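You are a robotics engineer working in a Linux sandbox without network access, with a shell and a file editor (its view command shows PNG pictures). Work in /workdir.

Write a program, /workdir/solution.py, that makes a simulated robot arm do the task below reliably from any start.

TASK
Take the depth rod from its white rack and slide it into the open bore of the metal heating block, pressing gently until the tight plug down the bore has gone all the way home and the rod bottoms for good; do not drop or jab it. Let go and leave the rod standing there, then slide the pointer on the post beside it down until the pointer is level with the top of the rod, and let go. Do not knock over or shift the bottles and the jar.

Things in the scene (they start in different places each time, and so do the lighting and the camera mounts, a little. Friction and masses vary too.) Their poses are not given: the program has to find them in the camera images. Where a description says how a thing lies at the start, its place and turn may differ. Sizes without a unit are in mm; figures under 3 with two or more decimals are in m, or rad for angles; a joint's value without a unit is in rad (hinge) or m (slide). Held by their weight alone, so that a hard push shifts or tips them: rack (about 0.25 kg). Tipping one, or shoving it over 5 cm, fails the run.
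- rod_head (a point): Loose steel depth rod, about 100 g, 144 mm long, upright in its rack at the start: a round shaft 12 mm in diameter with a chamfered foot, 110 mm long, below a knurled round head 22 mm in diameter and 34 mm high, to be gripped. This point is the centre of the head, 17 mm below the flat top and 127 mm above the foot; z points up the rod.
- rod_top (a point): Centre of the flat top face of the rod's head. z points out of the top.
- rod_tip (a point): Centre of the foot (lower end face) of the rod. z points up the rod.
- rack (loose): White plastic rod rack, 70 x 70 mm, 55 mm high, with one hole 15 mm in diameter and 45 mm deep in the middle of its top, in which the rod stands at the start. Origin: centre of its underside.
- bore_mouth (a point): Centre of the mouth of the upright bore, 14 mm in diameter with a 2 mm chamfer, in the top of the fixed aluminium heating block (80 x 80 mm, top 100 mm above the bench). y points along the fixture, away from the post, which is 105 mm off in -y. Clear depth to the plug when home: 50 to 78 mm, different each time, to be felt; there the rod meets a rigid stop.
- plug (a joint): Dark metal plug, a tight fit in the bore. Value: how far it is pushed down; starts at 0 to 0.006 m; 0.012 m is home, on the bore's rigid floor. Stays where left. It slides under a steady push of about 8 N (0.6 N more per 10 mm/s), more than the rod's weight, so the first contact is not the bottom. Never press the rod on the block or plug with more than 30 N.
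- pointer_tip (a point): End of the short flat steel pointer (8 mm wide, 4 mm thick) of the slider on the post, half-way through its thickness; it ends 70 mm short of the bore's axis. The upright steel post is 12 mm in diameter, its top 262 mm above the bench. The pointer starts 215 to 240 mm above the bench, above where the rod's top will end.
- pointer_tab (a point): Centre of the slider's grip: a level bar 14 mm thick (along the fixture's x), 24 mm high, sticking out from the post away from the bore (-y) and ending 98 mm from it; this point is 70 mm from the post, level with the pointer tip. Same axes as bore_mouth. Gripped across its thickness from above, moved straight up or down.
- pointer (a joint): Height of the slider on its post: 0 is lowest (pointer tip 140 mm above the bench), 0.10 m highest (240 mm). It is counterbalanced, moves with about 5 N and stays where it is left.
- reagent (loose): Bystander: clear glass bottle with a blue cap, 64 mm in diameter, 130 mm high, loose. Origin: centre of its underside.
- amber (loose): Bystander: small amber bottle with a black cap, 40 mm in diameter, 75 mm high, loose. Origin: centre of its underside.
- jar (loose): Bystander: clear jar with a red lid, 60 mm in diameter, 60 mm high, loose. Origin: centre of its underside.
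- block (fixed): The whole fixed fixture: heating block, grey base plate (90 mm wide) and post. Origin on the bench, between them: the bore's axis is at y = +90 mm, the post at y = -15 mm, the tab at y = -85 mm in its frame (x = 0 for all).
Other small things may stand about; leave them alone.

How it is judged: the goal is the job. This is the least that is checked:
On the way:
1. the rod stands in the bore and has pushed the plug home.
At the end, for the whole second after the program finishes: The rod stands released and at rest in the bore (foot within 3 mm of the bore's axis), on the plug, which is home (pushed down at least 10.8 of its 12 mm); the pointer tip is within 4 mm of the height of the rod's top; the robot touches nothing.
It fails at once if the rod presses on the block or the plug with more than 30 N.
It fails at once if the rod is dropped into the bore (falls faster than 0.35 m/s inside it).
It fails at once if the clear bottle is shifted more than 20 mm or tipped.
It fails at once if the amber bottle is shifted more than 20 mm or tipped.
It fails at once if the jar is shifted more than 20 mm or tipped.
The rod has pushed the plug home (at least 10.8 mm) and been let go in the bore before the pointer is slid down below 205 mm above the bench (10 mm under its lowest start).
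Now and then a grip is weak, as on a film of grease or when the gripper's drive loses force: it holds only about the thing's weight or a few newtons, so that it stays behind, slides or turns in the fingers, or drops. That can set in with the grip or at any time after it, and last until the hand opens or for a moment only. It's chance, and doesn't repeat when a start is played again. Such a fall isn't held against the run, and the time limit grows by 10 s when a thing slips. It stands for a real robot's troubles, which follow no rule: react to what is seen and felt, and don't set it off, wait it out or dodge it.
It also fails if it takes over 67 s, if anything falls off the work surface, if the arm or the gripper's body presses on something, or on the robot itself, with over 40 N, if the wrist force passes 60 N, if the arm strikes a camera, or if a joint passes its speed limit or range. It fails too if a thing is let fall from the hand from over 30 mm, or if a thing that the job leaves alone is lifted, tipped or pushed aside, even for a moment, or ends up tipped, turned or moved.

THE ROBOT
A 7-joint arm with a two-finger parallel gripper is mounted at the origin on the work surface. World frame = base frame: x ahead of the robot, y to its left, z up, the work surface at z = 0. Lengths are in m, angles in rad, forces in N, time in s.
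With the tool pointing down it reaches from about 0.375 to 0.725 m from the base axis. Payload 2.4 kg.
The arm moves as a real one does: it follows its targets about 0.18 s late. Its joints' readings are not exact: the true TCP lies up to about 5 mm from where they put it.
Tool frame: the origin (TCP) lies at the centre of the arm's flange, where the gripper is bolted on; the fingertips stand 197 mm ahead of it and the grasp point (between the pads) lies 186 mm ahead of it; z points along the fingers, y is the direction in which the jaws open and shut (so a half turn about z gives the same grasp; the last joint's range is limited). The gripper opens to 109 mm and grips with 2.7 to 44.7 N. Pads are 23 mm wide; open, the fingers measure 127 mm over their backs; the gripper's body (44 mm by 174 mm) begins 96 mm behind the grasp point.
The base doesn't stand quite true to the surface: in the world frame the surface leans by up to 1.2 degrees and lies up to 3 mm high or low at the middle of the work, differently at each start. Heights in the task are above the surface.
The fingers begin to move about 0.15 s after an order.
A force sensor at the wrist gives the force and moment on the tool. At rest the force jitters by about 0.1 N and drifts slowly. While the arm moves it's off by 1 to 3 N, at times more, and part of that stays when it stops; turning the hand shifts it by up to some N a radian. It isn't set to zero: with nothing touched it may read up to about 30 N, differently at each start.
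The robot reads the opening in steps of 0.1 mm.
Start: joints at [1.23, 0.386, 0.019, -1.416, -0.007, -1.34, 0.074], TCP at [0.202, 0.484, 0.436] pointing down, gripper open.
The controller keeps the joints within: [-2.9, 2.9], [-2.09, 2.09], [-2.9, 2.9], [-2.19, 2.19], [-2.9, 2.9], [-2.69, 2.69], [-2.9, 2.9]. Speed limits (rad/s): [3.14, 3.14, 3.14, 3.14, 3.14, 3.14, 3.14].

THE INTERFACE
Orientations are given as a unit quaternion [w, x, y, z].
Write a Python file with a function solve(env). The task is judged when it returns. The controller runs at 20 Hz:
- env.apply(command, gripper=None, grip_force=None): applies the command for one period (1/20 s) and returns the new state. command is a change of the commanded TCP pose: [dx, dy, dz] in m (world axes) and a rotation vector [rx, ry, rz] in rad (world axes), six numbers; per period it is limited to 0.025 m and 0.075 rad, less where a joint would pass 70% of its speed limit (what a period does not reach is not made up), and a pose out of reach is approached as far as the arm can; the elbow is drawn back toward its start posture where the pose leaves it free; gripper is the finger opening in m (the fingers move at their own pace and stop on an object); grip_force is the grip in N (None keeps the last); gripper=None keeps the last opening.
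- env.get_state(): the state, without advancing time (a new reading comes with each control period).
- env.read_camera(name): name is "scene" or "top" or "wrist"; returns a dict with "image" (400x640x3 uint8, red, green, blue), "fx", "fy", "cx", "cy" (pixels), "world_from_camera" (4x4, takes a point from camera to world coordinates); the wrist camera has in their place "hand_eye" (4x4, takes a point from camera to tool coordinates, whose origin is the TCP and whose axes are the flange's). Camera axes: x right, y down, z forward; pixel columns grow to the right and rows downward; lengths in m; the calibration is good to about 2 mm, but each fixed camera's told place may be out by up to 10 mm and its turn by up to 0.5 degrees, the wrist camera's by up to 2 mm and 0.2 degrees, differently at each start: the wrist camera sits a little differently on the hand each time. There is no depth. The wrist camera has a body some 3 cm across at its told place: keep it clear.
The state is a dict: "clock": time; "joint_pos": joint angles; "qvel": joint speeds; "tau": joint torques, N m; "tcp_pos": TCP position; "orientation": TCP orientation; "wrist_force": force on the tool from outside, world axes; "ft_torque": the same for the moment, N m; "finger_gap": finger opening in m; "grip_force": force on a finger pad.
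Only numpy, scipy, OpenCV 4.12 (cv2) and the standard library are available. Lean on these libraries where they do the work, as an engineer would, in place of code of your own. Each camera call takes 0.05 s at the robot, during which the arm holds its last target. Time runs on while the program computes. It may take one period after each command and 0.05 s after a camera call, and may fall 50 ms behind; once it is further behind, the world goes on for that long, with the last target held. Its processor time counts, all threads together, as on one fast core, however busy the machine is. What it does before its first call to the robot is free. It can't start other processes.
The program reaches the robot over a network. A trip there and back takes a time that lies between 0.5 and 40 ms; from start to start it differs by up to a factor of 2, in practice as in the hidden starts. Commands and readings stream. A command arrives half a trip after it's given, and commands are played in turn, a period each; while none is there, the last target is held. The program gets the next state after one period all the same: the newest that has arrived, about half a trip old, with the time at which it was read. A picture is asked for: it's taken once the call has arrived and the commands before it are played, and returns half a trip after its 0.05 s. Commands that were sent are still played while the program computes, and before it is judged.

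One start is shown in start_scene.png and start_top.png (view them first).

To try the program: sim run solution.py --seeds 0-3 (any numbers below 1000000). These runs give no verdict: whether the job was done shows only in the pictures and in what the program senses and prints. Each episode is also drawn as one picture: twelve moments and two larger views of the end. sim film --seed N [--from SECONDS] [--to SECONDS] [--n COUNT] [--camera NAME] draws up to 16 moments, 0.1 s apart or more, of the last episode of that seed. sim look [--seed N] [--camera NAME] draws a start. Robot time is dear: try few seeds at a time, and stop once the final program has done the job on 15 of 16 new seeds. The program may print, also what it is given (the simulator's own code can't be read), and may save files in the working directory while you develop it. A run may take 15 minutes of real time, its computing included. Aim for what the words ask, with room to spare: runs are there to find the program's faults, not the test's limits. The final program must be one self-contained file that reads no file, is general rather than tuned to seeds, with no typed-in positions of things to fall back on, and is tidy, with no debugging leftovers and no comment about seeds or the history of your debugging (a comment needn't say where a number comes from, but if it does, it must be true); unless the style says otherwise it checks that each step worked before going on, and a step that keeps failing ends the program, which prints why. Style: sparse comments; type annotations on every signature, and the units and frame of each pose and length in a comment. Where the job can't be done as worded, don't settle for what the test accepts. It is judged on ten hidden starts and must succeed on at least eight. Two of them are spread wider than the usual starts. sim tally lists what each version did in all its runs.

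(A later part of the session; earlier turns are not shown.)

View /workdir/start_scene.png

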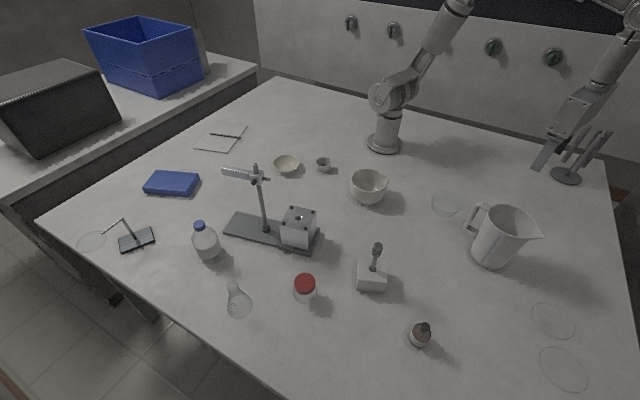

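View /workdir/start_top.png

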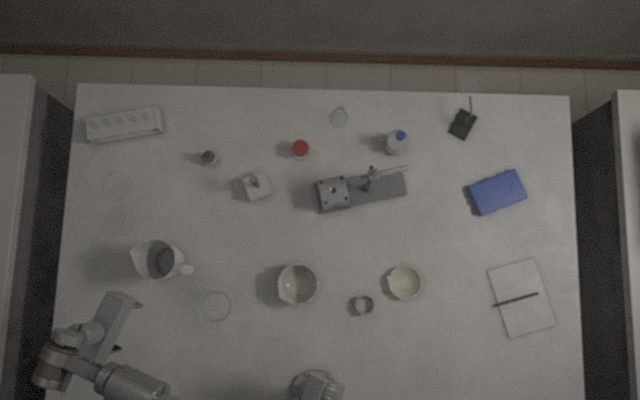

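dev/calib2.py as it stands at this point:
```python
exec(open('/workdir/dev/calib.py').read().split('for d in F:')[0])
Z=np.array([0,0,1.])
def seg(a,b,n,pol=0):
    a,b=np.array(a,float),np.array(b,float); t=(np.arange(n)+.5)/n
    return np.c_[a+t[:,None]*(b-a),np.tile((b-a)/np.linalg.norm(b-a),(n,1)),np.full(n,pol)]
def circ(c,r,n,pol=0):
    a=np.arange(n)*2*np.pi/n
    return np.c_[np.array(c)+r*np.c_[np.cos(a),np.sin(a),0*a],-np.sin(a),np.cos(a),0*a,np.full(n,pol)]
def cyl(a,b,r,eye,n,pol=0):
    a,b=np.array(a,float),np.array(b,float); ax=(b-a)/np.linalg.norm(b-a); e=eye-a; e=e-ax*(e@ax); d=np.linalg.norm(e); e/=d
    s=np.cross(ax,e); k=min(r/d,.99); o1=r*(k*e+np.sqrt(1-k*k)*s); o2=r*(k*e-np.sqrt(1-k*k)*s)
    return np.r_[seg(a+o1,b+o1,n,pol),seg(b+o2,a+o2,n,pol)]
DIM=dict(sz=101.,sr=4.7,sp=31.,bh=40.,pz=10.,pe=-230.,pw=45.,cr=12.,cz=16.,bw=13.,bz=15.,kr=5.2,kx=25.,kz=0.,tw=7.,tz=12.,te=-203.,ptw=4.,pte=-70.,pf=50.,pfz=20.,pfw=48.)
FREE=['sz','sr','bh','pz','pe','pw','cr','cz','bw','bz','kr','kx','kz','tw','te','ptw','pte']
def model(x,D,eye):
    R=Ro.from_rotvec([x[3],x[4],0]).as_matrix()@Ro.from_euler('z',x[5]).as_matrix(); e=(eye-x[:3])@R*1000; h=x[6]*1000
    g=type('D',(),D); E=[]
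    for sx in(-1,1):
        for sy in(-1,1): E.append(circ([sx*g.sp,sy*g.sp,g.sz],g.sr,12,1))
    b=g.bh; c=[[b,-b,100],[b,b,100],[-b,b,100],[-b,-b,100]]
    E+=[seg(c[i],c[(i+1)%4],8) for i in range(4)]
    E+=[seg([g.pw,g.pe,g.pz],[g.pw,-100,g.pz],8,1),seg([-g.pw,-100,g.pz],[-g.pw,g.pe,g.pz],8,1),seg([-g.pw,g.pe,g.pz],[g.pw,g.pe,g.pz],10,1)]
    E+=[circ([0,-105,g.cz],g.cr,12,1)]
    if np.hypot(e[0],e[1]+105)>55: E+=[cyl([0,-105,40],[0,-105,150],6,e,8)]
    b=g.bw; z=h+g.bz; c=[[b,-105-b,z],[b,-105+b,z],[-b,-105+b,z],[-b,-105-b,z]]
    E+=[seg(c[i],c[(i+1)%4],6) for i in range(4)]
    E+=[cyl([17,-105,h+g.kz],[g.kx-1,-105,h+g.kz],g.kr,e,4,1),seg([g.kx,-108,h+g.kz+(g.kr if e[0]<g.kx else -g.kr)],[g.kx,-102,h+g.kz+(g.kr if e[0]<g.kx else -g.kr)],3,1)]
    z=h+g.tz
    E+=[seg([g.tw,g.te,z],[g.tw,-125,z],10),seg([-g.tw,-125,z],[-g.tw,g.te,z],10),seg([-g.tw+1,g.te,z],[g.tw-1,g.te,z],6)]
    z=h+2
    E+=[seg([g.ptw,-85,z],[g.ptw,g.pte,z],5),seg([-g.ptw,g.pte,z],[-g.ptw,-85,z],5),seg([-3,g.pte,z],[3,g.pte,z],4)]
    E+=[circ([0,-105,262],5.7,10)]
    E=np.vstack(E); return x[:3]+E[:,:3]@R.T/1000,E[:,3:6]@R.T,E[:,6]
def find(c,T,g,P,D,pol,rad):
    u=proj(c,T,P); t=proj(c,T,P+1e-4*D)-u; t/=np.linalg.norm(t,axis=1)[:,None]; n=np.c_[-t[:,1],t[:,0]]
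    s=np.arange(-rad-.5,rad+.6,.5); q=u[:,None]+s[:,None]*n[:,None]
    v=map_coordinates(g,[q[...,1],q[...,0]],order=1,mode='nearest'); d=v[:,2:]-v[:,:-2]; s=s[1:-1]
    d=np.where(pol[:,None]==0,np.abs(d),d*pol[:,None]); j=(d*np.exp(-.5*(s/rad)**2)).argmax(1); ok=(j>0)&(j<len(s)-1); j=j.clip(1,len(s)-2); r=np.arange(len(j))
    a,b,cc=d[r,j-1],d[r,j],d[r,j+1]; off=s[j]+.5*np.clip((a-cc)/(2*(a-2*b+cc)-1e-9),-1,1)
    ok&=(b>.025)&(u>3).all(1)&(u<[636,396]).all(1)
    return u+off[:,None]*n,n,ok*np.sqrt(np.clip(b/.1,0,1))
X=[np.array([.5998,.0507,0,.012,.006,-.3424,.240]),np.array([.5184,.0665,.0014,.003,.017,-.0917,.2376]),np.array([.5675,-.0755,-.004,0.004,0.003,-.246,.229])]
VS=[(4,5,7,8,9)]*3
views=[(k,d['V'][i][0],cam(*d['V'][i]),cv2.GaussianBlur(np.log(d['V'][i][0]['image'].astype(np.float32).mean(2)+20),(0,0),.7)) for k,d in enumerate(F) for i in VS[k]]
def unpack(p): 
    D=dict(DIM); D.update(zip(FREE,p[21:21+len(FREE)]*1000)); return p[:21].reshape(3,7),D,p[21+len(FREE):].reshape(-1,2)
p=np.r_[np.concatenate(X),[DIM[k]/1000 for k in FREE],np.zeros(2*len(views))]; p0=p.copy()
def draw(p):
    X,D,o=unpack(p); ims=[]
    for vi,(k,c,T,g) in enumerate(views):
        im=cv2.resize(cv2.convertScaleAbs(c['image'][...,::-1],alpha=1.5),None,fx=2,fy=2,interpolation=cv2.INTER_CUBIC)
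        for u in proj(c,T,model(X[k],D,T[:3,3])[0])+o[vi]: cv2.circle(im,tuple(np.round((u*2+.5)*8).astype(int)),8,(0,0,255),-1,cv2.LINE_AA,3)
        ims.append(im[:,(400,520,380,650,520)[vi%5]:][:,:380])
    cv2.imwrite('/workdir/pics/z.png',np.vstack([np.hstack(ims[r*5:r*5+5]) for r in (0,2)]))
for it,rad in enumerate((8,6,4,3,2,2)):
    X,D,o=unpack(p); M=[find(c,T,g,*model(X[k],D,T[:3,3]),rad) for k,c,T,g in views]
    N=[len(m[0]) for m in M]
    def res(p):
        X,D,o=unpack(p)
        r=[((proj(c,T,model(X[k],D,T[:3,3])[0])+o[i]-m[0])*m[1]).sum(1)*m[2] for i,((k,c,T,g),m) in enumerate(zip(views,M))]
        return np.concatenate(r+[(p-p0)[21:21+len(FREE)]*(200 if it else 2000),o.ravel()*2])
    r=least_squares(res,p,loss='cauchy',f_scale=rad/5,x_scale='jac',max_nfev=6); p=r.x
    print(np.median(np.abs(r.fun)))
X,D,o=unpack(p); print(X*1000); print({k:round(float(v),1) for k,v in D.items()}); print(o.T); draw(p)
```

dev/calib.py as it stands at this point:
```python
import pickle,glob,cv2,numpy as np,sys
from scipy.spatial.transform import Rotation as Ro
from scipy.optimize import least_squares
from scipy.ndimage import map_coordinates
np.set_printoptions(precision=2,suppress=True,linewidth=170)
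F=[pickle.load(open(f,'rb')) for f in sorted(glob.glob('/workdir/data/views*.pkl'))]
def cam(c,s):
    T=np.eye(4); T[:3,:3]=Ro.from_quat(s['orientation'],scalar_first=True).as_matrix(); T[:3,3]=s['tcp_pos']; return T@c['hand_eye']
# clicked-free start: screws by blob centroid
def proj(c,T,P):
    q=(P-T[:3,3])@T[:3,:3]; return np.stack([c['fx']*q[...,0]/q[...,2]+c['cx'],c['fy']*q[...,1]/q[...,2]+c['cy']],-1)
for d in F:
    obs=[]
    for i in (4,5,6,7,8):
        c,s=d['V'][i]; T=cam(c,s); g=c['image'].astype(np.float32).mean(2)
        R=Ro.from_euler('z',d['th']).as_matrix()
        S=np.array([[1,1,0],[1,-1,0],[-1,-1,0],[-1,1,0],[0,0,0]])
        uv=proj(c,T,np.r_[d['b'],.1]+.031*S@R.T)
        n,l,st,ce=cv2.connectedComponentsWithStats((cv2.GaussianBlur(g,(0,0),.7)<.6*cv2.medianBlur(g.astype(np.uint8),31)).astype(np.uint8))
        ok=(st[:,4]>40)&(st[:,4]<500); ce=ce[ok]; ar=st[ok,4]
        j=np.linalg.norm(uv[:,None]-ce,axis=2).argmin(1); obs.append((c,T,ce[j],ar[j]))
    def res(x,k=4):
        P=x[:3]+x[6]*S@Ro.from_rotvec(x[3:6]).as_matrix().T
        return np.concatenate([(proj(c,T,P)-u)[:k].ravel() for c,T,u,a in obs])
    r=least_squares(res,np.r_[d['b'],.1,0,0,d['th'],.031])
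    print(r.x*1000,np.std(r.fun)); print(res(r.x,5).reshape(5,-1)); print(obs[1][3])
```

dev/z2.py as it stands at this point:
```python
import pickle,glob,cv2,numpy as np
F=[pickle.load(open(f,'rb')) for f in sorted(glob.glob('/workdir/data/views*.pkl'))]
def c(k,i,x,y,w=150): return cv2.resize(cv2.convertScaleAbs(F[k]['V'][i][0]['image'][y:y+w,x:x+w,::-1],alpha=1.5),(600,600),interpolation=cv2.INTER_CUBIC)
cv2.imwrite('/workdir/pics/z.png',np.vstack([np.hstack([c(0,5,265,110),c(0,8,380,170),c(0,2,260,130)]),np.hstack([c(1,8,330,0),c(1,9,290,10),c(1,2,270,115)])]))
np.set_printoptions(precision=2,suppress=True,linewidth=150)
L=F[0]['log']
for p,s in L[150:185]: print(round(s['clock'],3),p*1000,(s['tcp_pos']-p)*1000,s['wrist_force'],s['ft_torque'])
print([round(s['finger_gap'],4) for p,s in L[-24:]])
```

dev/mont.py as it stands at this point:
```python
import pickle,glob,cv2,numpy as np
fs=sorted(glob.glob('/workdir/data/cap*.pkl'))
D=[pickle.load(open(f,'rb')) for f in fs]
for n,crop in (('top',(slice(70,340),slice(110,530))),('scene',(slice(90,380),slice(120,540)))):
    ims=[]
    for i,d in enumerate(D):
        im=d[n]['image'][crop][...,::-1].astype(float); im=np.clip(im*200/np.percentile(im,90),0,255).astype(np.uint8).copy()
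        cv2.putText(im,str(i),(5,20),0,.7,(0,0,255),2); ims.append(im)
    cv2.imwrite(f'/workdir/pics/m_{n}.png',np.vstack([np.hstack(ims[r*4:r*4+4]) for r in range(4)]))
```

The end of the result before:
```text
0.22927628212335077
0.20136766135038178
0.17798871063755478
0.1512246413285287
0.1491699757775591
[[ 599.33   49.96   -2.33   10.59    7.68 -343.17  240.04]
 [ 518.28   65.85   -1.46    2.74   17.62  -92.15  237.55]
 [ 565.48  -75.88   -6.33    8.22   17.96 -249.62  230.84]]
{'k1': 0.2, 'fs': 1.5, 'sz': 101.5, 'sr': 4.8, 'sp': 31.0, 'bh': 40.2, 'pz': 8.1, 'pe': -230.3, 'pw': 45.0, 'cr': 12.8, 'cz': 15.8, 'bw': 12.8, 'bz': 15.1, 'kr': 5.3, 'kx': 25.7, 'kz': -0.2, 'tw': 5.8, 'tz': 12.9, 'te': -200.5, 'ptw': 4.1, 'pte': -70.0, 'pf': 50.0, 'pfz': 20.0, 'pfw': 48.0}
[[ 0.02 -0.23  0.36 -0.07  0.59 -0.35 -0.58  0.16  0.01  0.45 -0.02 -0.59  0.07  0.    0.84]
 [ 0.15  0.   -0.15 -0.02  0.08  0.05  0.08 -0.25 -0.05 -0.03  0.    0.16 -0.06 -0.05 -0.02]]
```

```bash
cd /workdir; cat > dev/kin.py <<'E'
exec(open('/workdir/dev/calib.py').read().split('for d in F:')[0])
S=[s for d in F for p,s in d['log'][::4]]
def fk(q,L,sg):
    R=np.eye(3); p=np.array([0,0,L[0]])
    r=lambda a,t: Ro.from_euler(a,t).as_matrix()
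    R=r('z',q[0])@r('y',q[1])@r('z',q[2]); p=p+R@[L[4],0,L[1]]
    R=R@r('y',-q[3])@r('z',q[4]*sg); p=p+R@[L[5],0,L[2]]
    R=R@r('y',-q[5]); return p+R@[0,0,L[3]]
for sg in(1,-1):
    r=least_squares(lambda L:np.concatenate([fk(s['joint_pos'],L,sg)-s['tcp_pos'] for s in S]),[.3,.4,.4,.1,0,0]); print(r.x*1000,np.std(r.fun)*1000)
E
python3 dev/kin.py
```

```text
[2157.25  529.12  347.26 2175.52  -30.68  -33.35] 18.342911938385367
[-165.58  479.15  355.33 -250.38   -1.19   11.54] 16.673338561615807
```

```bash
cd /workdir; cat > dev/kin.py <<'E'
exec(open('/workdir/dev/calib.py').read().split('for d in F:')[0])
import itertools
S=[s for d in F for p,s in d['log'][::6]]
r=lambda a,t: Ro.from_euler(a,t).as_matrix()
for s4,s6 in itertools.product((1,-1),(1,-1)):
    A=[];b=[]
    for s in S:
        q=s['joint_pos']; R1=r('z',q[0])@r('y',q[1])@r('z',q[2]); R2=R1@r('y',s4*q[3]); R3=R2@r('z',q[4])@r('y',s6*q[5])
        A.append(np.c_[[0,0,1],R1[:,2],R2[:,2],R1[:,0],R2[:,0]]); b.append(s['tcp_pos']-.08*Ro.from_quat(s['orientation'],scalar_first=True).as_matrix()[:,2])
    A=np.vstack(A);b=np.concatenate(b); x=np.linalg.lstsq(A,b)[0]; print(s4,s6,x*1000,np.std(A@x-b)*1000,R3[:,2])
E
python3 dev/kin.py
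```

```text
1 1 [  60.08  881.44  174.53  534.82 -283.46] 24.766042365278302 [-0.77  0.32 -0.55]
1 -1 [  60.08  881.44  174.53  534.82 -283.46] 24.766042365278302 [ 0.75 -0.31  0.59]
-1 1 [ 10.28 541.94 349.3  -35.86 -71.88] 18.332158479544997 [ 0.03 -0.01  1.  ]
-1 -1 [ 10.28 541.94 349.3  -35.86 -71.88] 18.332158479544997 [ 0. -0. -1.]
```

```bash
cd /workdir; cat > dev/kin.py <<'E'
exec(open('/workdir/dev/calib.py').read().split('for d in F:')[0])
import itertools
S=[s for d in F for p,s in d['log'][::6]]
r=lambda a,t: Ro.from_euler(a,t).as_matrix()
for s3 in (1,-1):
    A=[];b=[]
    for s in S:
        q=s['joint_pos']; R1=r('z',q[0])@r('y',q[1])@r('z',s3*q[2]); R2=R1@r('y',-q[3])
        A.append(np.c_[[0,0,1],R1[:,2],R2[:,2],R1[:,0],R2[:,0],R1[:,1],r('z',q[0])[:,0]]); b.append(s['tcp_pos'])
    A=np.vstack(A);b=np.concatenate(b); x=np.linalg.lstsq(A,b)[0]; print(s3,x*1000,np.std(A@x-b)*1000)
E
python3 dev/kin.py
```

```text
1 [ 79.21 481.96 356.14  -1.78   8.6  -35.81  -2.59] 1.1489988208264201
-1 [ -66.13  489.82  191.27 -148.84  -48.86  -29.83  282.08] 15.341091985423873
```

```bash
cd /workdir; cat > solution.py <<'E'
"""Seat the depth rod in the heating block, then set the pointer level with its top.

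Lengths are in m, angles in rad, forces in N and times in s. Poses are 4x4 matrices.
Frames:
  world    the robot's base frame, as the joint readings give it.
  hand     origin at the grasp point, z up the fingers, x toward the wrist camera, y across the jaws.
  fixture  origin at the bore's mouth, z up the bore, y away from the post.
  rod      origin at the centre of the rod's top, z up the rod.
A body's place is [x, y, z, lean about x, lean about y, yaw, slide] in the frame of the views it is
fitted to; slide is the pointer's height above the bore's mouth, and only the fixture has one.
"""
from __future__ import annotations

from dataclasses import dataclass
from typing import Any, Callable, Sequence

import cv2
import numpy as np
from scipy.optimize import least_squares
from scipy.spatial.transform import Rotation

Array = np.ndarray
Vector = Sequence[float] | Array
Shape = Callable[[Array, float], Array]  # (eye in the body's frame in m, slide in m) -> edge rows

PERIOD = 0.05  # s
UP = np.array([0.0, 0.0, 1.0])
TOOL_FROM_HAND = np.array([[1, 0, 0, 0], [0, -1, 0, 0], [0, 0, -1, 0.186], [0, 0, 0, 1.0]])  # m

# Heights above the bench, m.
BLOCK_TOP = 0.100
RACK_TOP = 0.055
RACKED_ROD_TOP = 0.154
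CRUISE = 0.300  # of the grasp point; the fingertips then clear the post

# Fixture frame, m.
SCREW_OFFSET = 0.031
POST_Y = -0.105
TAB_Y = -0.175
SLIDE_RANGE = (0.038, 0.144)
BORE_DEPTH = (0.050, 0.078)

# Rod frame, m.
ROD_LENGTH = 0.144
HEAD_LENGTH = 0.034
HEAD_RADIUS = 0.011
SHAFT_RADIUS = 0.006
GRASP_BELOW_TOP = 0.022

OPENING = 0.050  # m
GRIP = 40.0  # N
TOUCH_FORCE = 4.5  # N
SEAT_FORCE = 15.0  # N
LEVEL_TOLERANCE = 0.0015  # m
TRIES = 4


class StepFailed(Exception):
    """A step did not work; the message says why."""


# ---------------------------------------------------------------- geometry

def shift(x: float = 0.0, y: float = 0.0, z: float = 0.0) -> Array:
    """Pose of a pure translation, m."""
    pose = np.eye(4)
    pose[:3, 3] = x, y, z
    return pose


def spin(rotvec: Vector) -> Array:
    """Pose of a pure rotation, rad."""
    pose = np.eye(4)
    pose[:3, :3] = cv2.Rodrigues(np.asarray(rotvec, float))[0]
    return pose


def rotvec_between(start: Array, end: Array) -> Array:
    """Rotation vector (rad, axes of the poses' parent frame) that turns one pose into the other."""
    return Rotation.from_matrix(end[:3, :3] @ start[:3, :3].T).as_rotvec()


def pose_of(place: Array) -> Array:
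    return shift(*place[:3]) @ spin([place[3], place[4], 0]) @ spin([0, 0, place[5]])


def place_of(pose: Array, slide: float = 0.0) -> Array:
    lean = Rotation.align_vectors(pose[:3, 2], UP)[0]
    yaw = (lean.inv() * Rotation.from_matrix(pose[:3, :3])).as_rotvec()[2]
    return np.r_[pose[:3, 3], lean.as_rotvec()[:2], yaw, slide]


def local(pose: Array, point: Array) -> Array:
    """Points (m) of the pose's parent frame, in the pose's own frame."""
    return (point - pose[:3, 3]) @ pose[:3, :3]


# ---------------------------------------------------------------- wireframes
# An edge row is [point (m), unit tangent, dark] in the body's frame. Outlines run anticlockwise as
# seen by the camera; dark is 1 where the inside is known to be the darker side, else 0.

def line(start: Vector, end: Vector, count: int, dark: int = 0) -> Array:
    run = np.subtract(end, start)
    rows = np.empty((count, 7))
    rows[:, :3] = start + (np.arange(count)[:, None] + 0.5) / count * run
    rows[:, 3:6] = run / np.sqrt(run @ run)
    rows[:, 6] = dark
    return rows


def path(corners: Sequence[tuple[float, float]], z: float, counts: Sequence[int], dark: int = 0) -> Array:
    """Level polyline through (x, y) corners at height z, m."""
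    return np.vstack([line([*a, z], [*b, z], n, dark) for a, b, n in zip(corners, corners[1:], counts)])


def square(y: float, z: float, half: float, count: int) -> Array:
    """Level square about (0, y, z), m."""
    corners = [(half, y - half), (half, y + half), (-half, y + half), (-half, y - half)]
    return path(corners + corners[:1], z, [count] * 4)


def arc(centre: Vector, radius: float, count: int, dark: int = 0, middle: float = 0.0,
        span: float = 2 * np.pi) -> Array:
    """Level arc (m) that spans an angle about the heading `middle` (rad)."""
    angle = middle + span * ((np.arange(count) + 0.5) / count - 0.5)
    rows = np.zeros((count, 7))
    rows[:, 0], rows[:, 1] = radius * np.cos(angle), radius * np.sin(angle)
    rows[:, 3], rows[:, 4], rows[:, 6] = -np.sin(angle), np.cos(angle), dark
    rows[:, :3] += centre
    return rows


def flanks(start: Vector, end: Vector, radius: float, eye: Array, count: int, dark: int = 0) -> Array:
    """The two straight silhouette edges of a cylinder seen from the eye, m."""
    axis = np.subtract(end, start)
    axis /= np.linalg.norm(axis)
    toward = eye - start - axis * (axis @ (eye - start))
    distance = np.linalg.norm(toward)
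    sine = min(radius / distance, 0.99)
    near = toward * (radius * sine / distance)
    side = np.cross(axis, toward) * (radius * np.sqrt(1 - sine**2) / distance)
    return np.vstack([line(start + near + side, end + near + side, count, dark),
                      line(end + near - side, start + near - side, count, dark)])


SCREWS = np.vstack([arc([x * SCREW_OFFSET, y * SCREW_OFFSET, 0.0016], 0.0048, 12, 1)
                    for x in (-1, 1) for y in (-1, 1)])
BLOCK = np.vstack([SCREWS, square(0, 0, 0.040, 6)])
STAND = np.vstack([
    BLOCK,
    path([(-0.045, -0.110), (-0.045, -0.230), (0.045, -0.230), (0.045, -0.110)], -0.091, [8, 10, 8], 1),
    arc([0, POST_Y, -0.084], 0.0128, 10, 1, np.pi / 2, 1.2 * np.pi),
    arc([0, POST_Y, 0.162], 0.0057, 10)])
SLIDER = np.vstack([
    square(POST_Y, 0.0148, 0.0129, 6),
    path([(-0.0059, -0.130), (-0.0059, -0.2008), (0.0059, -0.2008), (0.0059, -0.130)], 0.012, [8, 6, 8]),
    path([(0.004, -0.085), (0.004, -0.070), (-0.004, -0.070), (-0.004, -0.085)], 0.002, [6, 5, 6])])


def screws_shape(eye: Array, slide: float) -> Array:
    return SCREWS


def block_shape(eye: Array, slide: float) -> Array:
    return BLOCK


def slider_shape(eye: Array, slide: float) -> Array:
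    knob = flanks([0.019, POST_Y, slide], [0.025, POST_Y, slide], 0.0053, eye, 4, 1)
    return np.vstack([SLIDER + [0, 0, slide, 0, 0, 0, 0], knob])


def fixture_shape(eye: Array, slide: float) -> Array:
    post = flanks([0, POST_Y, -0.060], [0, POST_Y, 0.020], 0.006, eye, 6)
    return np.vstack([STAND, post, slider_shape(eye, slide)])


def head_shape(eye: Array, slide: float) -> Array:
    heading = np.arctan2(eye[1], eye[0])
    return np.vstack([
        arc([0, 0, 0], HEAD_RADIUS - 0.0003, 16, 0, heading + np.pi, np.pi),
        flanks([0, 0, -HEAD_LENGTH], [0, 0, 0], HEAD_RADIUS, eye, 5),
        arc([0, 0, -HEAD_LENGTH], HEAD_RADIUS - 0.0003, 12, 1, heading, 0.9 * np.pi)])


def racked_rod_shape(eye: Array, slide: float) -> Array:
    hole = RACK_TOP - RACKED_ROD_TOP
    return np.vstack([
        head_shape(eye, slide),
        flanks([0, 0, hole + 0.005], [0, 0, hole + 0.030], SHAFT_RADIUS, eye, 4, 1),
        arc([0, 0, hole], 0.008, 8, 1, np.arctan2(eye[1], eye[0]), np.pi)])


def rod_shape(eye: Array, slide: float) -> Array:
    return np.vstack([
        head_shape(eye, slide),
        flanks([0, 0, 0.004 - ROD_LENGTH], [0, 0, -0.060], SHAFT_RADIUS, eye, 12),
        arc([0, 0, 0.001 - ROD_LENGTH], SHAFT_RADIUS, 10, 0, np.arctan2(eye[1], eye[0]), 0.8 * np.pi)])


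# ---------------------------------------------------------------- model fitting

@dataclass
class View:
    """A picture and where it was taken from."""
    shade: Array  # log brightness
    focal: Array  # px
    centre: Array  # px
    pose: Array  # of the camera, in the world or the hand frame
    clear: Array  # 0 where the gripper hides the scene, else 1

    def project(self, points: Array) -> Array:
        """Pixels of points (m) given in the frame of `pose`."""
        ray = local(self.pose, points)
        return ray[..., :2] / ray[..., 2:] * self.focal + self.centre

    def moved(self, pose: Array) -> View:
        """The same view in another frame; `pose` is the present frame's pose in that one."""
        return View(self.shade, self.focal, self.centre, pose @ self.pose, self.clear)


def make_view(shot: dict[str, Any], pose: Array) -> View:
    grey = cv2.cvtColor(shot["image"].astype(np.float32), cv2.COLOR_RGB2GRAY)
    return View(cv2.GaussianBlur(np.log(grey + 20), (0, 0), 0.7), np.array([shot["fx"], shot["fy"]]),
                np.array([shot["cx"], shot["cy"]]), pose, np.ones_like(grey))


def sample(image: Array, pixels: Array, border: int = cv2.BORDER_REPLICATE) -> Array:
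    return cv2.remap(image, pixels.astype(np.float32), None, cv2.INTER_LINEAR, borderMode=border)


def posed_edges(view: View, shape: Shape, place: Array) -> Array:
    """The shape's edge rows in the view's frame."""
    pose = pose_of(place)
    rows = shape(local(pose, view.pose[:3, 3]), place[6])
    return np.c_[rows[:, :3] @ pose[:3, :3].T + pose[:3, 3], rows[:, 3:6] @ pose[:3, :3].T, rows[:, 6]]


def trace(view: View, rows: Array) -> tuple[Array, Array]:
    """Pixels and outward image normals of edge rows."""
    pixels = view.project(rows[:, :3])
    along = view.project(rows[:, :3] + 1e-4 * rows[:, 3:6]) - pixels
    along /= np.linalg.norm(along, axis=1, keepdims=True)
    return pixels, np.c_[-along[:, 1], along[:, 0]]


def point_rates(view: View, shape: Shape, place: Array, rows: Array, free: Sequence[int]) -> Array:
    """Motion of the edge points per unit of each free entry of the place."""
    step = 1e-5
    return np.array([posed_edges(view, shape, place + step * np.eye(7)[i])[:, :3] - rows[:, :3]
                     for i in free]) / step


def scan(views: Sequence[View], shape: Shape, place: Array, offsets: dict[int, Array]) -> tuple[Array, float]:
    """Best place on a grid of offsets (keyed by entry of the place), and its edge score in 0..1."""
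    grid = np.stack(np.meshgrid(*offsets.values()), -1).reshape(-1, len(offsets))
    score = np.zeros(len(grid))
    for view in views:
        rows = posed_edges(view, shape, place)
        normals = trace(view, rows)[1]
        rates = point_rates(view, shape, place, rows, list(offsets))
        pixels = view.project(rows[:, :3] + np.tensordot(grid, rates, 1))
        smooth = cv2.GaussianBlur(view.shade, (0, 0), 1.0)
        slope = cv2.merge([cv2.Sobel(smooth, -1, dx, 1 - dx, scale=1 / 8) * view.clear for dx in (1, 0)])
        du, dv = cv2.split(sample(slope, pixels, cv2.BORDER_CONSTANT))
        across = du * normals[:, 0] + dv * normals[:, 1]
        along = np.abs(du * normals[:, 1] - dv * normals[:, 0])
        across = np.where(rows[:, 6] > 0, across, np.abs(across))
        score += (np.maximum(across - along, 0) / (np.hypot(du, dv) + 0.02)).mean(1) / len(views)
    best = place.copy()
    best[list(offsets)] += grid[score.argmax()]
    return best, float(score.max())


def match_edges(view: View, pixels: Array, normals: Array, dark: Array, reach: float) -> tuple[Array, Array]:
    """Distance (px) along each normal to the strongest edge within reach, and its weight."""
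    steps = np.arange(-reach - 1, reach + 1.1, 0.5)
    probes = pixels[:, None] + steps[:, None] * normals[:, None]
    profile = sample(view.shade, probes)
    slope, steps = profile[:, 2:] - profile[:, :-2], steps[1:-1]
    slope = np.where(dark[:, None] > 0, slope, np.abs(slope))
    peak = (slope * np.exp(-0.5 * (steps / reach) ** 2))[:, 1:-1].argmax(1) + 1
    left, top, right = (slope[np.arange(len(peak)), peak + i] for i in (-1, 0, 1))
    distance = steps[peak] + 0.25 * np.clip((right - left) / np.maximum(2 * top - left - right, 1e-6), -1, 1)
    seen = (sample(view.clear, probes, cv2.BORDER_CONSTANT).min(1) > 0.5) & (top > 0.02)
    return distance, seen * np.sqrt(np.clip(top / 0.1, 0, 1))


def fit(views: Sequence[View], shape: Shape, place: Array, spread: Vector,
        prior: Array | None = None) -> tuple[Array, float]:
    """Refine a place on the image edges; also returns the share of the edges that then match.

    `spread` is how far each entry may be expected to lie from `prior`; 0 holds it fixed.
    """
    prior = place if prior is None else prior
    place = place.copy()
    free = np.flatnonzero(spread)
    scale = np.asarray(spread)[free]
    for reach in (4.0, 3.0, 2.0, 2.0):
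        slopes, distances, weights = [], [], []
        for view in views:
            rows = posed_edges(view, shape, place)
            pixels, normals = trace(view, rows)
            distance, weight = match_edges(view, pixels, normals, rows[:, 6], reach)
            nudged = view.project(rows[:, :3] + 1e-5 * point_rates(view, shape, place, rows, free))
            slopes.append(((nudged - pixels) * normals).sum(2).T * scale / 1e-5)
            distances.append(distance)
            weights.append(weight)
        slope, distance, weight = np.vstack(slopes), np.concatenate(distances), np.concatenate(weights)
        # The prior is spread over many rows, so that the robust loss leaves it quadratic.
        matrix = np.vstack([slope * weight[:, None], np.tile(np.eye(len(free)), (25, 1)) / 5])
        wanted = np.r_[distance * weight, np.tile((prior - place)[free] / scale, 25) / 5]
        step = least_squares(lambda x: matrix @ x - wanted, np.zeros(len(free)), lambda x: matrix.copy(),
                             loss="cauchy", f_scale=reach / 4, max_nfev=12).x
        place[free] += step * scale
    return place, float(np.mean((weight > 0) & (np.abs(distance - slope @ step) < 1.0)))


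def around(half: float, step: float) -> Array:
    return np.arange(-half, half + step / 2, step)


# ---------------------------------------------------------------- overview from the fixed cameras

CELL = 0.002  # m
BENCH = np.stack(np.meshgrid(np.arange(0.25, 0.80, CELL), np.arange(-0.45, 0.55, CELL), indexing="ij"), -1)  # world x, y


def plan_image(view: View, height: float) -> Array:
    """The view laid flat on the BENCH grid at a world height, m."""
    return sample(view.shade, view.project(np.dstack([BENCH, np.full(BENCH.shape[:2], height)])))


def soften(plan: Array, sigma: float) -> Array:
    return cv2.GaussianBlur(plan, (0, 0), sigma / CELL)


def fetch(plan: Array, offset: Vector) -> Array:
    """Plan whose cells hold the value found at a world x, y offset (m) from them."""
    return cv2.warpAffine(plan, np.array([[1, 0, -offset[1] / CELL], [0, 1, -offset[0] / CELL]]), plan.shape[::-1])


def heading(yaw: float) -> Array:
    return np.array([np.cos(yaw), np.sin(yaw)])


def peak_of(score: Array) -> tuple[int, ...]:
    return np.unravel_index(score.argmax(), score.shape)


def block_scores(view: View, yaws: Array) -> Array:
    """Per yaw and cell: how like the block's top (a dark bore among four dark screws) it looks."""
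    plan = plan_image(view, BLOCK_TOP)
    spots = np.maximum(soften(plan, 0.006) - soften(plan, 0.0025), 0) ** 0.2
    scores = np.repeat(spots[None], len(yaws), 0)
    for score, yaw in zip(scores, yaws):
        for corner in range(4):
            score *= fetch(spots, np.sqrt(2) * SCREW_OFFSET * heading(yaw + (corner + 0.5) * np.pi / 2))
    return scores


def rack_score(view: View) -> Array:
    """Per cell: how like the rack's top (a square with a dark middle) it looks."""
    plan = plan_image(view, RACK_TOP)
    dx, dy = (cv2.Sobel(soften(plan, 0.002), -1, i, 1 - i, scale=1 / 8) for i in (0, 1))
    strength = np.hypot(dx, dy) + 0.01
    sides = []
    for yaw in np.arange(24) * np.pi / 24:
        c, s = heading(yaw).tolist()
        edge = np.maximum(np.abs(c * dx + s * dy) - np.abs(c * dy - s * dx), 0) / strength
        kernel = np.zeros((53, 53), np.float32)
        cells = np.array([[c * a - s * b, s * a + c * b] for a in (-0.035, 0.035) for b in around(0.031, CELL)])
        np.add.at(kernel, tuple(np.rint(cells / CELL).astype(int).T + 26), 0.5 / len(cells))
        sides.append(cv2.filter2D(edge, -1, kernel))
    outline = np.add(sides[:12], sides[12:]).max(0)
    return outline * np.clip((soften(plan, 0.012) - soften(plan, 0.004)) / 0.04, 0, 1)


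def overview(views: Sequence[View]) -> tuple[Array, list[Array]]:
    """Rough world place of the fixture, and world x, y (m) of likely racks, best first."""
    yaws = np.arange(18) * np.pi / 36
    scores = [block_scores(view, yaws) for view in views]
    best = [score.max(0) for score in scores]
    # The cameras disagree by up to some 30 mm, so each finds its own peak near the joint one.
    joint = np.prod([cv2.dilate(score, np.ones((17, 17))) for score in best], 0)
    near = np.linalg.norm(BENCH - BENCH[peak_of(joint)], axis=2) < 0.05
    cells = [peak_of(score * near) for score in best]
    bore = np.mean([BENCH[cell] for cell in cells], 0)
    yaw = yaws[sum(score[:, i, j] for score, (i, j) in zip(scores, cells)).argmax()]

    # Of the square's four turns, the right one has the dark base plate on its -y side.
    plate = np.array([[x, y, 0.009, 1] for x in around(0.035, 0.01) for y in np.arange(-0.22, -0.07, 0.01)])
    places = [np.r_[bore, BLOCK_TOP, 0, 0, yaw + turn * np.pi / 2, 0] for turn in (-2, -1, 0, 1)]
    shades = [sum(np.median(sample(view.shade, view.project(
        (plate @ (pose_of(place) @ shift(z=-BLOCK_TOP)).T)[None, :, :3]))) for view in views) for place in places]

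    score = np.prod([cv2.dilate(fetch(rack_score(view), BENCH[cell] - bore), np.ones((5, 5)))
                     for view, cell in zip(views, cells)], 0)
    score = soften(score, 0.004) * (np.linalg.norm(BENCH - bore, axis=2) > 0.075)
    racks = []
    for _ in range(TRIES):
        racks.append(BENCH[peak_of(score)])
        score *= np.linalg.norm(BENCH - racks[-1], axis=2) > 0.04
    return places[np.argmin(shades)], racks


# ---------------------------------------------------------------- the arm

class Arm:
    """Moves the hand frame in the world, and reads the wrist's sensors."""

    def __init__(self, env: Any) -> None:
        self.env = env
        self.state = env.get_state()
        self.target = self.pose  # world pose at which the hand would come to rest
        self.force_zero = self.state["wrist_force"]

    @property
    def pose(self) -> Array:
        """Measured world pose of the hand."""
        tool = shift(*self.state["tcp_pos"])
        tool[:3, :3] = Rotation.from_quat(self.state["orientation"], scalar_first=True).as_matrix()
        return tool @ TOOL_FROM_HAND

    @property
    def force(self) -> Array:
        """Force on the hand since the last tare, N, world axes."""
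        return self.state["wrist_force"] - self.force_zero

    @property
    def gap(self) -> float:
        return self.state["finger_gap"]

    def step(self, target: Array, opening: float | None = None) -> None:
        """One period toward a world pose of the hand; opening in m."""
        old, new = (pose @ np.linalg.inv(TOOL_FROM_HAND) for pose in (self.target, target))
        command = np.r_[new[:3, 3] - old[:3, 3], rotvec_between(old, new)]
        self.state = self.env.apply(command, gripper=opening, grip_force=GRIP)
        self.target = target

    def nudge(self, offset: Vector, opening: float | None = None) -> None:
        """One period that moves the target by a world offset, m."""
        self.step(shift(*offset) @ self.target, opening)

    def glide(self, goal: Array, speed: float = 0.25, opening: float | None = None) -> None:
        """Send a smooth straight move to a world pose; speed is its mean, m/s."""
        start = self.target
        travel, turn = goal[:3, 3] - start[:3, 3], rotvec_between(start, goal)
        distance, angle = np.linalg.norm(travel), np.linalg.norm(turn)
        duration = max(distance / speed, np.sqrt(1.5 * distance / speed), angle / 0.8, np.sqrt(angle), 0.15)
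        for share in 0.5 - 0.5 * np.cos(np.linspace(0, np.pi, int(duration / PERIOD) + 2)[1:]):
            pose = spin(share * turn) @ start
            pose[:3, 3] = start[:3, 3] + share * travel
            self.step(pose, opening)

    def settle(self) -> None:
        """Wait until the free hand is at rest, and take its pose there as the target."""
        trail = []
        while len(trail) < 8 or (np.linalg.norm(trail[-1] - trail[-3]) > 0.0004 and len(trail) < 20):
            self.step(self.target)
            trail.append(self.pose[:3, 3])
        self.target = self.pose

    def move(self, goal: Array, speed: float = 0.25, opening: float | None = None,
             tolerance: float = 0.010) -> None:
        """Go to a world pose, to within a tolerance (m), and come to rest."""
        for _ in range(TRIES):
            self.glide(goal, speed, opening)
            self.settle()
            miss = np.linalg.norm(self.pose[:3, 3] - goal[:3, 3])
            if miss < tolerance:
                return
        if miss > tolerance + 0.002:
            raise StepFailed(f"the arm stays {miss * 1000:.0f} mm from {goal[:3, 3].round(3)}")

    def tare(self) -> None:
        readings = []
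        for _ in range(4):
            self.step(self.target)
            readings.append(self.state["wrist_force"])
        self.force_zero = np.mean(readings, 0)

    def give(self, axis: Array) -> Array:
        """World offset (m) by which to yield, in one period, to force across a unit axis."""
        side = self.force - axis * (axis @ self.force)
        size = np.linalg.norm(side)
        return side / max(size, 1e-6) * np.clip((size - 1.5) * 4e-5, 0, 4e-4)

    def set_fingers(self, opening: float) -> None:
        """Move the fingers to an opening (m) or onto an object, yielding to sideways force."""
        gaps = []
        while len(gaps) < 7 or (abs(gaps[-1] - gaps[-3]) > 0.0003 and len(gaps) < 30):
            self.nudge(self.give(UP), opening)
            gaps.append(self.gap)

    def hand_view(self) -> View:
        """A wrist picture in the hand frame."""
        shot = self.env.read_camera("wrist")
        self.state = self.env.get_state()
        view = make_view(shot, np.linalg.inv(TOOL_FROM_HAND) @ shot["hand_eye"])
        for side in (-1, 1):
            finger = np.array([[x, side * (self.gap / 2 + y), z] for x in (-0.0125, 0.0125)
                               for y, z in ((0, -0.012), (0.007, -0.012), (0, 0.096), (0.022, 0.096))])
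            cv2.fillConvexPoly(view.clear, cv2.convexHull(view.project(finger).astype(np.int32)), 0)
        return view

    def world_view(self) -> View:
        """A wrist picture in the world frame; the hand must be at rest."""
        return self.hand_view().moved(self.pose)


# ---------------------------------------------------------------- the job

class Job:
    def __init__(self, env: Any) -> None:
        self.arm = Arm(env)
        shots = [env.read_camera(name) for name in ("top", "scene")]
        self.place, self.racks = overview([make_view(shot, shot["world_from_camera"]) for shot in shots])
        self.jaw_offset = 0.0  # hand y (m) at which the wrist camera sees the middle of the jaws

    @property
    def fixture(self) -> Array:
        """World pose of the fixture."""
        return pose_of(self.place)

    def hand_at(self, point: Vector) -> Array:
        """World pose of the hand at a world point (m), square with the fixture, jaws across it."""
        pose = self.fixture @ spin([0, 0, np.pi / 2])
        pose[:3, 3] = point
        return pose

    def hand_over(self, x: float, y: float, z: float) -> Array:
        """As hand_at, for a point (m) in the fixture frame."""
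        return self.hand_at((self.fixture @ [x, y, z, 1])[:3])

    def rise(self, height: float = CRUISE) -> None:
        """Go up the bore's direction to a world height of the grasp point, m."""
        climb = max(height - self.arm.target[2, 3], 0)
        self.arm.glide(shift(*(climb * self.fixture[:3, 2])) @ self.arm.target)

    def stereo_pair(self) -> list[View]:
        """World views of the whole fixture from either side of it."""
        self.rise()
        middle = self.hand_over(0, -0.070, CRUISE - BLOCK_TOP)
        radius = np.linalg.norm(middle[:2, 3])
        middle[:2, 3] *= np.clip(radius, 0.42, 0.65) / radius
        poses = [middle @ shift(y=side) for side in (-0.055, 0.055)]
        poses.sort(key=lambda pose: np.linalg.norm(pose[:3, 3] - self.arm.target[:3, 3]))
        views = []
        for pose in poses:
            self.arm.move(pose, opening=0.002, tolerance=0.02)
            views.append(self.arm.world_view())
        return views

    def survey_fixture(self) -> None:
        for _ in range(2):
            views = self.stereo_pair()
            place, _ = scan(views, screws_shape, self.place,
                            {0: around(0.024, 0.0015), 1: around(0.024, 0.0015), 5: around(0.08, 0.04)})
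            place, _ = fit(views, block_shape, place, [0.005, 0.005, 0.005, 0, 0, 0.05, 0])
            place[6] = 0.128
            place, _ = scan(views, fixture_shape, place, {3: around(0.025, 0.005), 4: around(0.025, 0.005),
                                                          5: around(0.007, 0.007), 6: around(0.016, 0.004)})
            self.place, match = fit(views, fixture_shape, place, [0.003, 0.003, 0.003, 0.01, 0.01, 0.02, 0.005])
            if match > 0.5:
                return
        raise StepFailed("the wrist camera does not find the fixture")

    def find_racked_rod(self) -> Array:
        """World pose of the rod in its rack."""
        for rack in self.racks:
            self.rise()
            self.arm.glide(self.hand_at([*rack, CRUISE]) @ shift(x=0.02), opening=0.07)
            self.arm.move(self.hand_at([*rack, RACKED_ROD_TOP + 0.055]) @ shift(x=0.02))
            bench = self.fixture @ shift(*local(self.fixture, np.r_[rack, 0])[:2], -BLOCK_TOP)
            guess = place_of(bench @ shift(z=RACKED_ROD_TOP))
            views = [self.arm.world_view()]
            place, score = scan(views, racked_rod_shape, guess, {0: around(0.030, 0.001), 1: around(0.030, 0.001)})
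            place, match = fit(views, racked_rod_shape, place, [0.005, 0.005, 0.001, 0.03, 0.03, 0, 0])
            if score > 0.35 and match > 0.5:
                self.racks = [place[:2]]
                return pose_of(place)
        raise StepFailed("the rod is not in its rack")

    def held_rod(self, view: View, expected: Array, shape: Shape = rod_shape) -> Array | None:
        """Hand pose of the rod, seen in a hand view near its expected hand pose, or None."""
        if abs(self.arm.gap - 2 * HEAD_RADIUS) > 0.003:
            return None
        prior = place_of(expected)
        place, _ = scan([view], head_shape, prior, {1: around(0.003, 0.001), 2: around(0.030, 0.001)})
        if shape is rod_shape:
            place, _ = scan([view], shape, place, {2: around(0.002, 0.001), 3: around(0.02, 0.01), 4: around(0.10, 0.005)})
        place, match = fit([view], shape, place, [0.001, 0.003, 0.01, 0.02, 0.05, 0, 0], prior)
        return pose_of(place) if match > 0.35 else None

    def grip_rod(self, rod: Array) -> Array | None:
        """Close on the head of the standing rod (world pose); returns its hand pose, or None."""
        grasp = self.hand_at((rod @ [0, 0, -GRASP_BELOW_TOP, 1])[:3]) @ shift(y=-self.jaw_offset)
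        self.arm.glide(grasp @ shift(z=0.045), opening=OPENING)
        self.arm.move(grasp, 0.12, tolerance=0.001)
        self.arm.tare()
        self.arm.set_fingers(0.0)
        return self.held_rod(self.arm.hand_view(), shift(z=GRASP_BELOW_TOP), head_shape)

    def let_go(self) -> None:
        self.arm.set_fingers(OPENING)
        self.arm.target = self.arm.pose

    def take_rod(self) -> Array:
        """Lift the rod clear of its rack; returns its hand pose."""
        for _ in range(TRIES):
            held = self.grip_rod(self.find_racked_rod())
            if held is not None:
                grasp = self.arm.target
                self.arm.move(grasp @ shift(z=0.020), 0.08)
                lifted = self.held_rod(self.arm.hand_view(), held, head_shape)
                if lifted is not None and abs(lifted[2, 3] - held[2, 3]) < 0.003:
                    self.jaw_offset = lifted[1, 3]
                    return lifted
                print("the rod did not come up with the hand")
                drop = 0.0 if lifted is None else held[2, 3] - lifted[2, 3]
                self.arm.move(grasp @ shift(z=np.clip(drop, 0, 0.020)), 0.05)
            self.let_go()
        raise StepFailed("the rod cannot be lifted from its rack")

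    def hand_for_foot(self, held: Array, height: float) -> Array:
        """World pose of the hand that puts the held rod on the bore's axis, its foot at a fixture z (m)."""
        return self.hand_over(0, 0, height + ROD_LENGTH) @ np.linalg.inv(held)

    def foot_height(self, held: Array) -> float:
        """Fixture z (m) of the held rod's foot."""
        return local(self.fixture, (self.arm.pose @ held @ [0, 0, -ROD_LENGTH, 1])[:3])[2]

    def carry_to_bore(self, held: Array) -> Array:
        """Bring the rod's foot just over the bore, in line with it; returns the rod's hand pose."""
        above = self.hand_for_foot(shift(0, held[1, 3], held[2, 3]), 0.045)
        self.arm.glide(self.arm.target @ shift(z=above[2, 3] - self.arm.target[2, 3]), 0.15)
        self.arm.move(above, 0.15)
        for _ in range(TRIES):
            view = self.arm.hand_view()
            held = self.held_rod(view, held)
            if held is None:
                raise StepFailed("the rod is no longer in the hand")
            place, match = fit([view.moved(self.arm.pose)], block_shape, self.place, [0.002, 0.002, 0, 0, 0, 0, 0])
            if match > 0.5:
                self.place = place
            foot = local(self.fixture, (self.arm.pose @ held @ [0, 0, -ROD_LENGTH, 1])[:3])
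            if np.hypot(*foot[:2]) < 0.0008 and foot[2] < 0.012:
                break
            self.arm.move(self.hand_for_foot(held, 0.007), 0.08)
        return held

    def press(self, held: Array) -> float | None:
        """Push the held rod down to its rigid stop; returns the foot's depth (m), or None if it slips."""
        arm, axis = self.arm, self.fixture[:3, 2]
        arm.tare()
        touched = None  # depth at which the present contact began
        firm = 0
        for count in range(500):
            push, depth = arm.force @ axis, -self.foot_height(held)
            touched = None if push < TOUCH_FORCE else depth if touched is None else touched
            firm = firm + 1 if push > SEAT_FORCE else 0
            if firm >= 5:
                return depth
            if depth > BORE_DEPTH[1] + 0.006 or abs(arm.gap - 2 * HEAD_RADIUS) > 0.003:
                return None
            speed = 0.008 if depth < 0.006 or touched is not None else 0.025 if depth < 0.028 else 0.014
            speed = min(speed, 0.0006 * (SEAT_FORCE + 2 - push))
            arm.nudge(arm.give(axis) - axis * speed * PERIOD)
        return None

    def relax(self) -> None:
        """Take the load off the rod."""
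        axis = self.fixture[:3, 2]
        for _ in range(20):
            push = self.arm.force @ axis
            if push < 3:
                break
            self.arm.nudge(self.arm.give(axis) + axis * push * 2e-5)

    def seat_rod(self) -> float:
        """Returns the fixture z (m) of the seated rod's top, as felt."""
        held = self.carry_to_bore(self.take_rod())
        depth = self.press(held)
        self.relax()
        if depth is None or depth < BORE_DEPTH[0] - 0.005:
            raise StepFailed(f"the rod did not bottom {depth}")
        print("depth", depth, place_of(held), place_of(self.held_rod(self.arm.hand_view(), held, head_shape)))
        self.let_go()
        return ROD_LENGTH - depth

    def measure(self, rod_top: float) -> tuple[float, float]:
        """Fixture z (m) of the rod's top and of the pointer, from expected values of both."""
        views = self.stereo_pair()
        place, _ = scan(views, slider_shape, np.r_[self.place[:6], SLIDE_RANGE[0]],
                        {6: np.arange(0, np.ptp(SLIDE_RANGE), 0.001)})
        self.place, match = fit(views, fixture_shape, place, [0.002, 0.002, 0.002, 0.002, 0.002, 0.003, 0.005])
        guess = place_of(self.fixture @ shift(z=rod_top))
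        rod, _ = scan(views, head_shape, guess, {0: around(0.005, 0.001), 1: around(0.005, 0.001), 2: around(0.008, 0.002)})
        rod, rod_match = fit(views, head_shape, rod, [0.003, 0.003, 0.005, 0.01, 0.01, 0, 0])
        print("measure", local(self.fixture, rod[:3]), self.place, match, rod_match)
        if match < 0.5 or rod_match < 0.4:
            raise StepFailed("the wrist camera does not see the rod and the pointer")
        return local(self.fixture, rod[:3])[2], self.place[6]

    def slide_pointer(self, goal: float) -> None:
        """Move the pointer to a fixture z, m."""
        arm, axis = self.arm, self.fixture[:3, 2]
        grasp = self.hand_over(0, TAB_Y, self.place[6] - 0.003) @ shift(y=-self.jaw_offset)
        arm.glide(self.hand_over(0, TAB_Y, CRUISE - BLOCK_TOP), opening=OPENING)
        arm.move(grasp, 0.12, tolerance=0.001)
        arm.tare()
        arm.set_fingers(0.0)
        end = axis @ arm.pose[:3, 3] + goal - self.place[6]
        for _ in range(160):
            left = end - axis @ arm.pose[:3, 3]
            if abs(left) < 0.0004:
                break
            arm.nudge(arm.give(axis) + axis * PERIOD * np.clip(2.0 * left + 0.002 * np.sign(left), -0.04, 0.04))
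        self.let_go()

    def run(self) -> None:
        self.survey_fixture()
        rod_top = self.seat_rod()
        for _ in range(TRIES):
            rod_top, pointer = self.measure(rod_top)
            if abs(pointer - rod_top) < LEVEL_TOLERANCE:
                print(f"done: the pointer is {(pointer - rod_top) * 1000:+.1f} mm from the rod's top")
                return
            self.slide_pointer(rod_top)
        raise StepFailed("the pointer does not end level with the rod's top")


def solve(env: Any) -> None:
    cv2.setNumThreads(1)
    try:
        Job(env).run()
    except StepFailed as failure:
        print(f"stopped: {failure}")
E
cat > dev/rec.py <<'E'
import sys, types, pickle, time, numpy as np, traceback
S=types.ModuleType('sol'); sys.modules['sol']=S
exec(compile(open('/workdir/solution.py').read(),'solution.py','exec'),S.__dict__)
np.set_printoptions(precision=4,suppress=True,linewidth=200)
LOG=[];FITS=[];SHOTS=[];PH=['']
class Env:
    def __init__(s,e): s.e=e; s.last=None
    def apply(s,c,gripper=None,grip_force=None):
        s.last=s.e.apply(c,gripper=gripper,grip_force=grip_force); LOG.append((np.array(c),gripper,s.last,PH[-1])); return s.last
    def get_state(s): s.last=s.e.get_state(); return s.last
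    def read_camera(s,n):
        c=s.e.read_camera(n); SHOTS.append((n,c,s.e.get_state(),PH[-1])); return c
def hook(env):
    f0=S.fit
    def fit(views,shape,place,spread,prior=None):
        r=f0(views,shape,place,spread,prior); FITS.append(([(v.shade,v.focal,v.centre,v.pose,v.clear>0) for v in views],shape.__name__,place,r,PH[-1],env.last['clock'])); return r
    S.fit=fit
    for n,f in list(vars(S.Job).items()):
        if callable(f) and not n.startswith(('_','hand_','foot_','held_','rise','stereo','run')):
            def w(self,*a,_f=f,_n=n,**k):
                PH.append(_n); TL.append(f"{_n}@{env.last['clock']:.1f}")
                try: return _f(self,*a,**k)
                finally: PH.pop()
            setattr(S.Job,n,w)
TL=[]
def solve(env,main=None):
    e=Env(env); hook(e)
    try: (main or S.solve)(e)
    except Exception: traceback.print_exc(file=sys.stdout)
    finally:
        print(' '.join(TL)); print('match',' '.join(f"{f[1][:4]}:{f[3][1]:.2f}" for f in FITS))
        fn=f'/workdir/data/run{time.time_ns()//10**6}.pkl'; print(fn)
        pickle.dump(dict(log=LOG,fits=FITS,shots=SHOTS),open(fn,'wb'))
E
cat > dev/off.py <<'E'
import sys,pickle,glob,time; sys.path.insert(0,'/workdir')
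import numpy as np,cv2,solution as S
np.set_printoptions(precision=4,suppress=True,linewidth=200)
cv2.setNumThreads(1)
def overlay(v,shape,place,size=200,z=2):
    g=np.clip((np.exp(v.shade)-20)*1.5,0,255).astype(np.uint8); im=cv2.cvtColor(g,cv2.COLOR_GRAY2BGR); im[v.clear==0,0]=120
    u=v.project(S.posed_edges(v,shape,place)[:,:3]); c=(u.min(0)+u.max(0))/2; size=max(np.ptp(u,axis=0).max()+30,100); z=400/size
    M=np.array([[z,0,200-z*c[0]],[0,z,200-z*c[1]]]); im=cv2.warpAffine(im,M,(400,400),flags=cv2.INTER_CUBIC)
    for p in (u-c)*z+200: cv2.circle(im,tuple(np.round(p*8).astype(int)),9,(0,0,255),-1,cv2.LINE_AA,3)
    return im
def sheet(ims,fn='/workdir/pics/z.png',n=5):
    ims=ims+[np.zeros_like(ims[0])]*(-len(ims)%n); cv2.imwrite(fn,np.vstack([np.hstack(ims[i:i+n]) for i in range(0,len(ims),n)]))
def load(k=-1): return pickle.load(open(sorted(glob.glob('/workdir/data/run*.pkl'))[k],'rb'))
def fits(d,only=None):
    ims=[]
    for vs,sh,p0,(p,m),ph,t in d['fits']:
        if only and not only(sh,ph): continue
        for v in vs:
            im=overlay(S.View(*v[:4],v[4].astype(np.float32)),getattr(S,sh),p); cv2.putText(im,f'{ph} {t:.1f} {m:.2f}',(3,15),0,.5,(0,255,255),1); ims.append(im)
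        print(ph,sh,round(t,1),p,round(m,2))
    return ims
E
cat > dev/t1.py <<'E'
from off import *
for f in sorted(glob.glob('/workdir/data/cap*.pkl')):
    d=pickle.load(open(f,'rb')); t=time.process_time()
    p,r=S.overview([S.make_view(d[n],d[n]['world_from_camera']) for n in('top','scene')]); print(p[[0,1,5]],r[:2],round(time.process_time()-t,2))
E
cd dev; OMP_NUM_THREADS=1 python3 t1.py
```

```text
[ 0.597   0.048  -0.3491] [array([0.598, 0.298]), array([ 0.582, -0.03 ])] 0.89
[0.422  0.052  0.3491] [array([0.552, 0.274]), array([0.722, 0.114])] 0.87
[ 0.571  -0.011  -0.2618] [array([0.61 , 0.314]), array([0.79 , 0.086])] 0.87
[0.467  0.014  0.0873] [array([0.566, 0.17 ]), array([0.782, 0.526])] 0.88
[ 0.62    0.029  -0.2618] [array([0.532, 0.182]), array([0.576, 0.186])] 0.91
[ 0.561   0.094  -0.1745] [array([0.456, 0.22 ]), array([0.568, 0.012])] 0.88
[ 0.519   0.063  -0.0873] [array([0.556, 0.27 ]), array([0.394, 0.446])] 0.95
[0.497  0.033  0.1745] [array([0.472, 0.194]), array([ 0.776, -0.262])] 0.87
[ 0.668   0.07   -0.1745] [array([0.528, 0.218]), array([0.744, 0.082])] 0.84
[0.495  0.078  0.1745] [array([0.61 , 0.224]), array([ 0.786, -0.242])] 0.91
[ 0.568  -0.069  -0.2618] [array([0.454, 0.138]), array([0.718, 0.376])] 0.89
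[ 0.586  -0.088  -0.3491] [array([0.554, 0.272]), array([0.762, 0.346])] 0.92
[ 0.579   0.028  -0.2618] [array([0.424, 0.14 ]), array([ 0.762, -0.18 ])] 0.79
[ 0.677  -0.006  -0.1745] [array([0.478, 0.312]), array([ 0.752, -0.196])] 0.74
[0.531  0.039  0.2618] [array([0.638, 0.324]), array([0.704, 0.386])] 0.78
[ 0.55   -0.044  -0.3491] [array([0.456, 0.184]), array([0.694, 0.354])] 0.79
```

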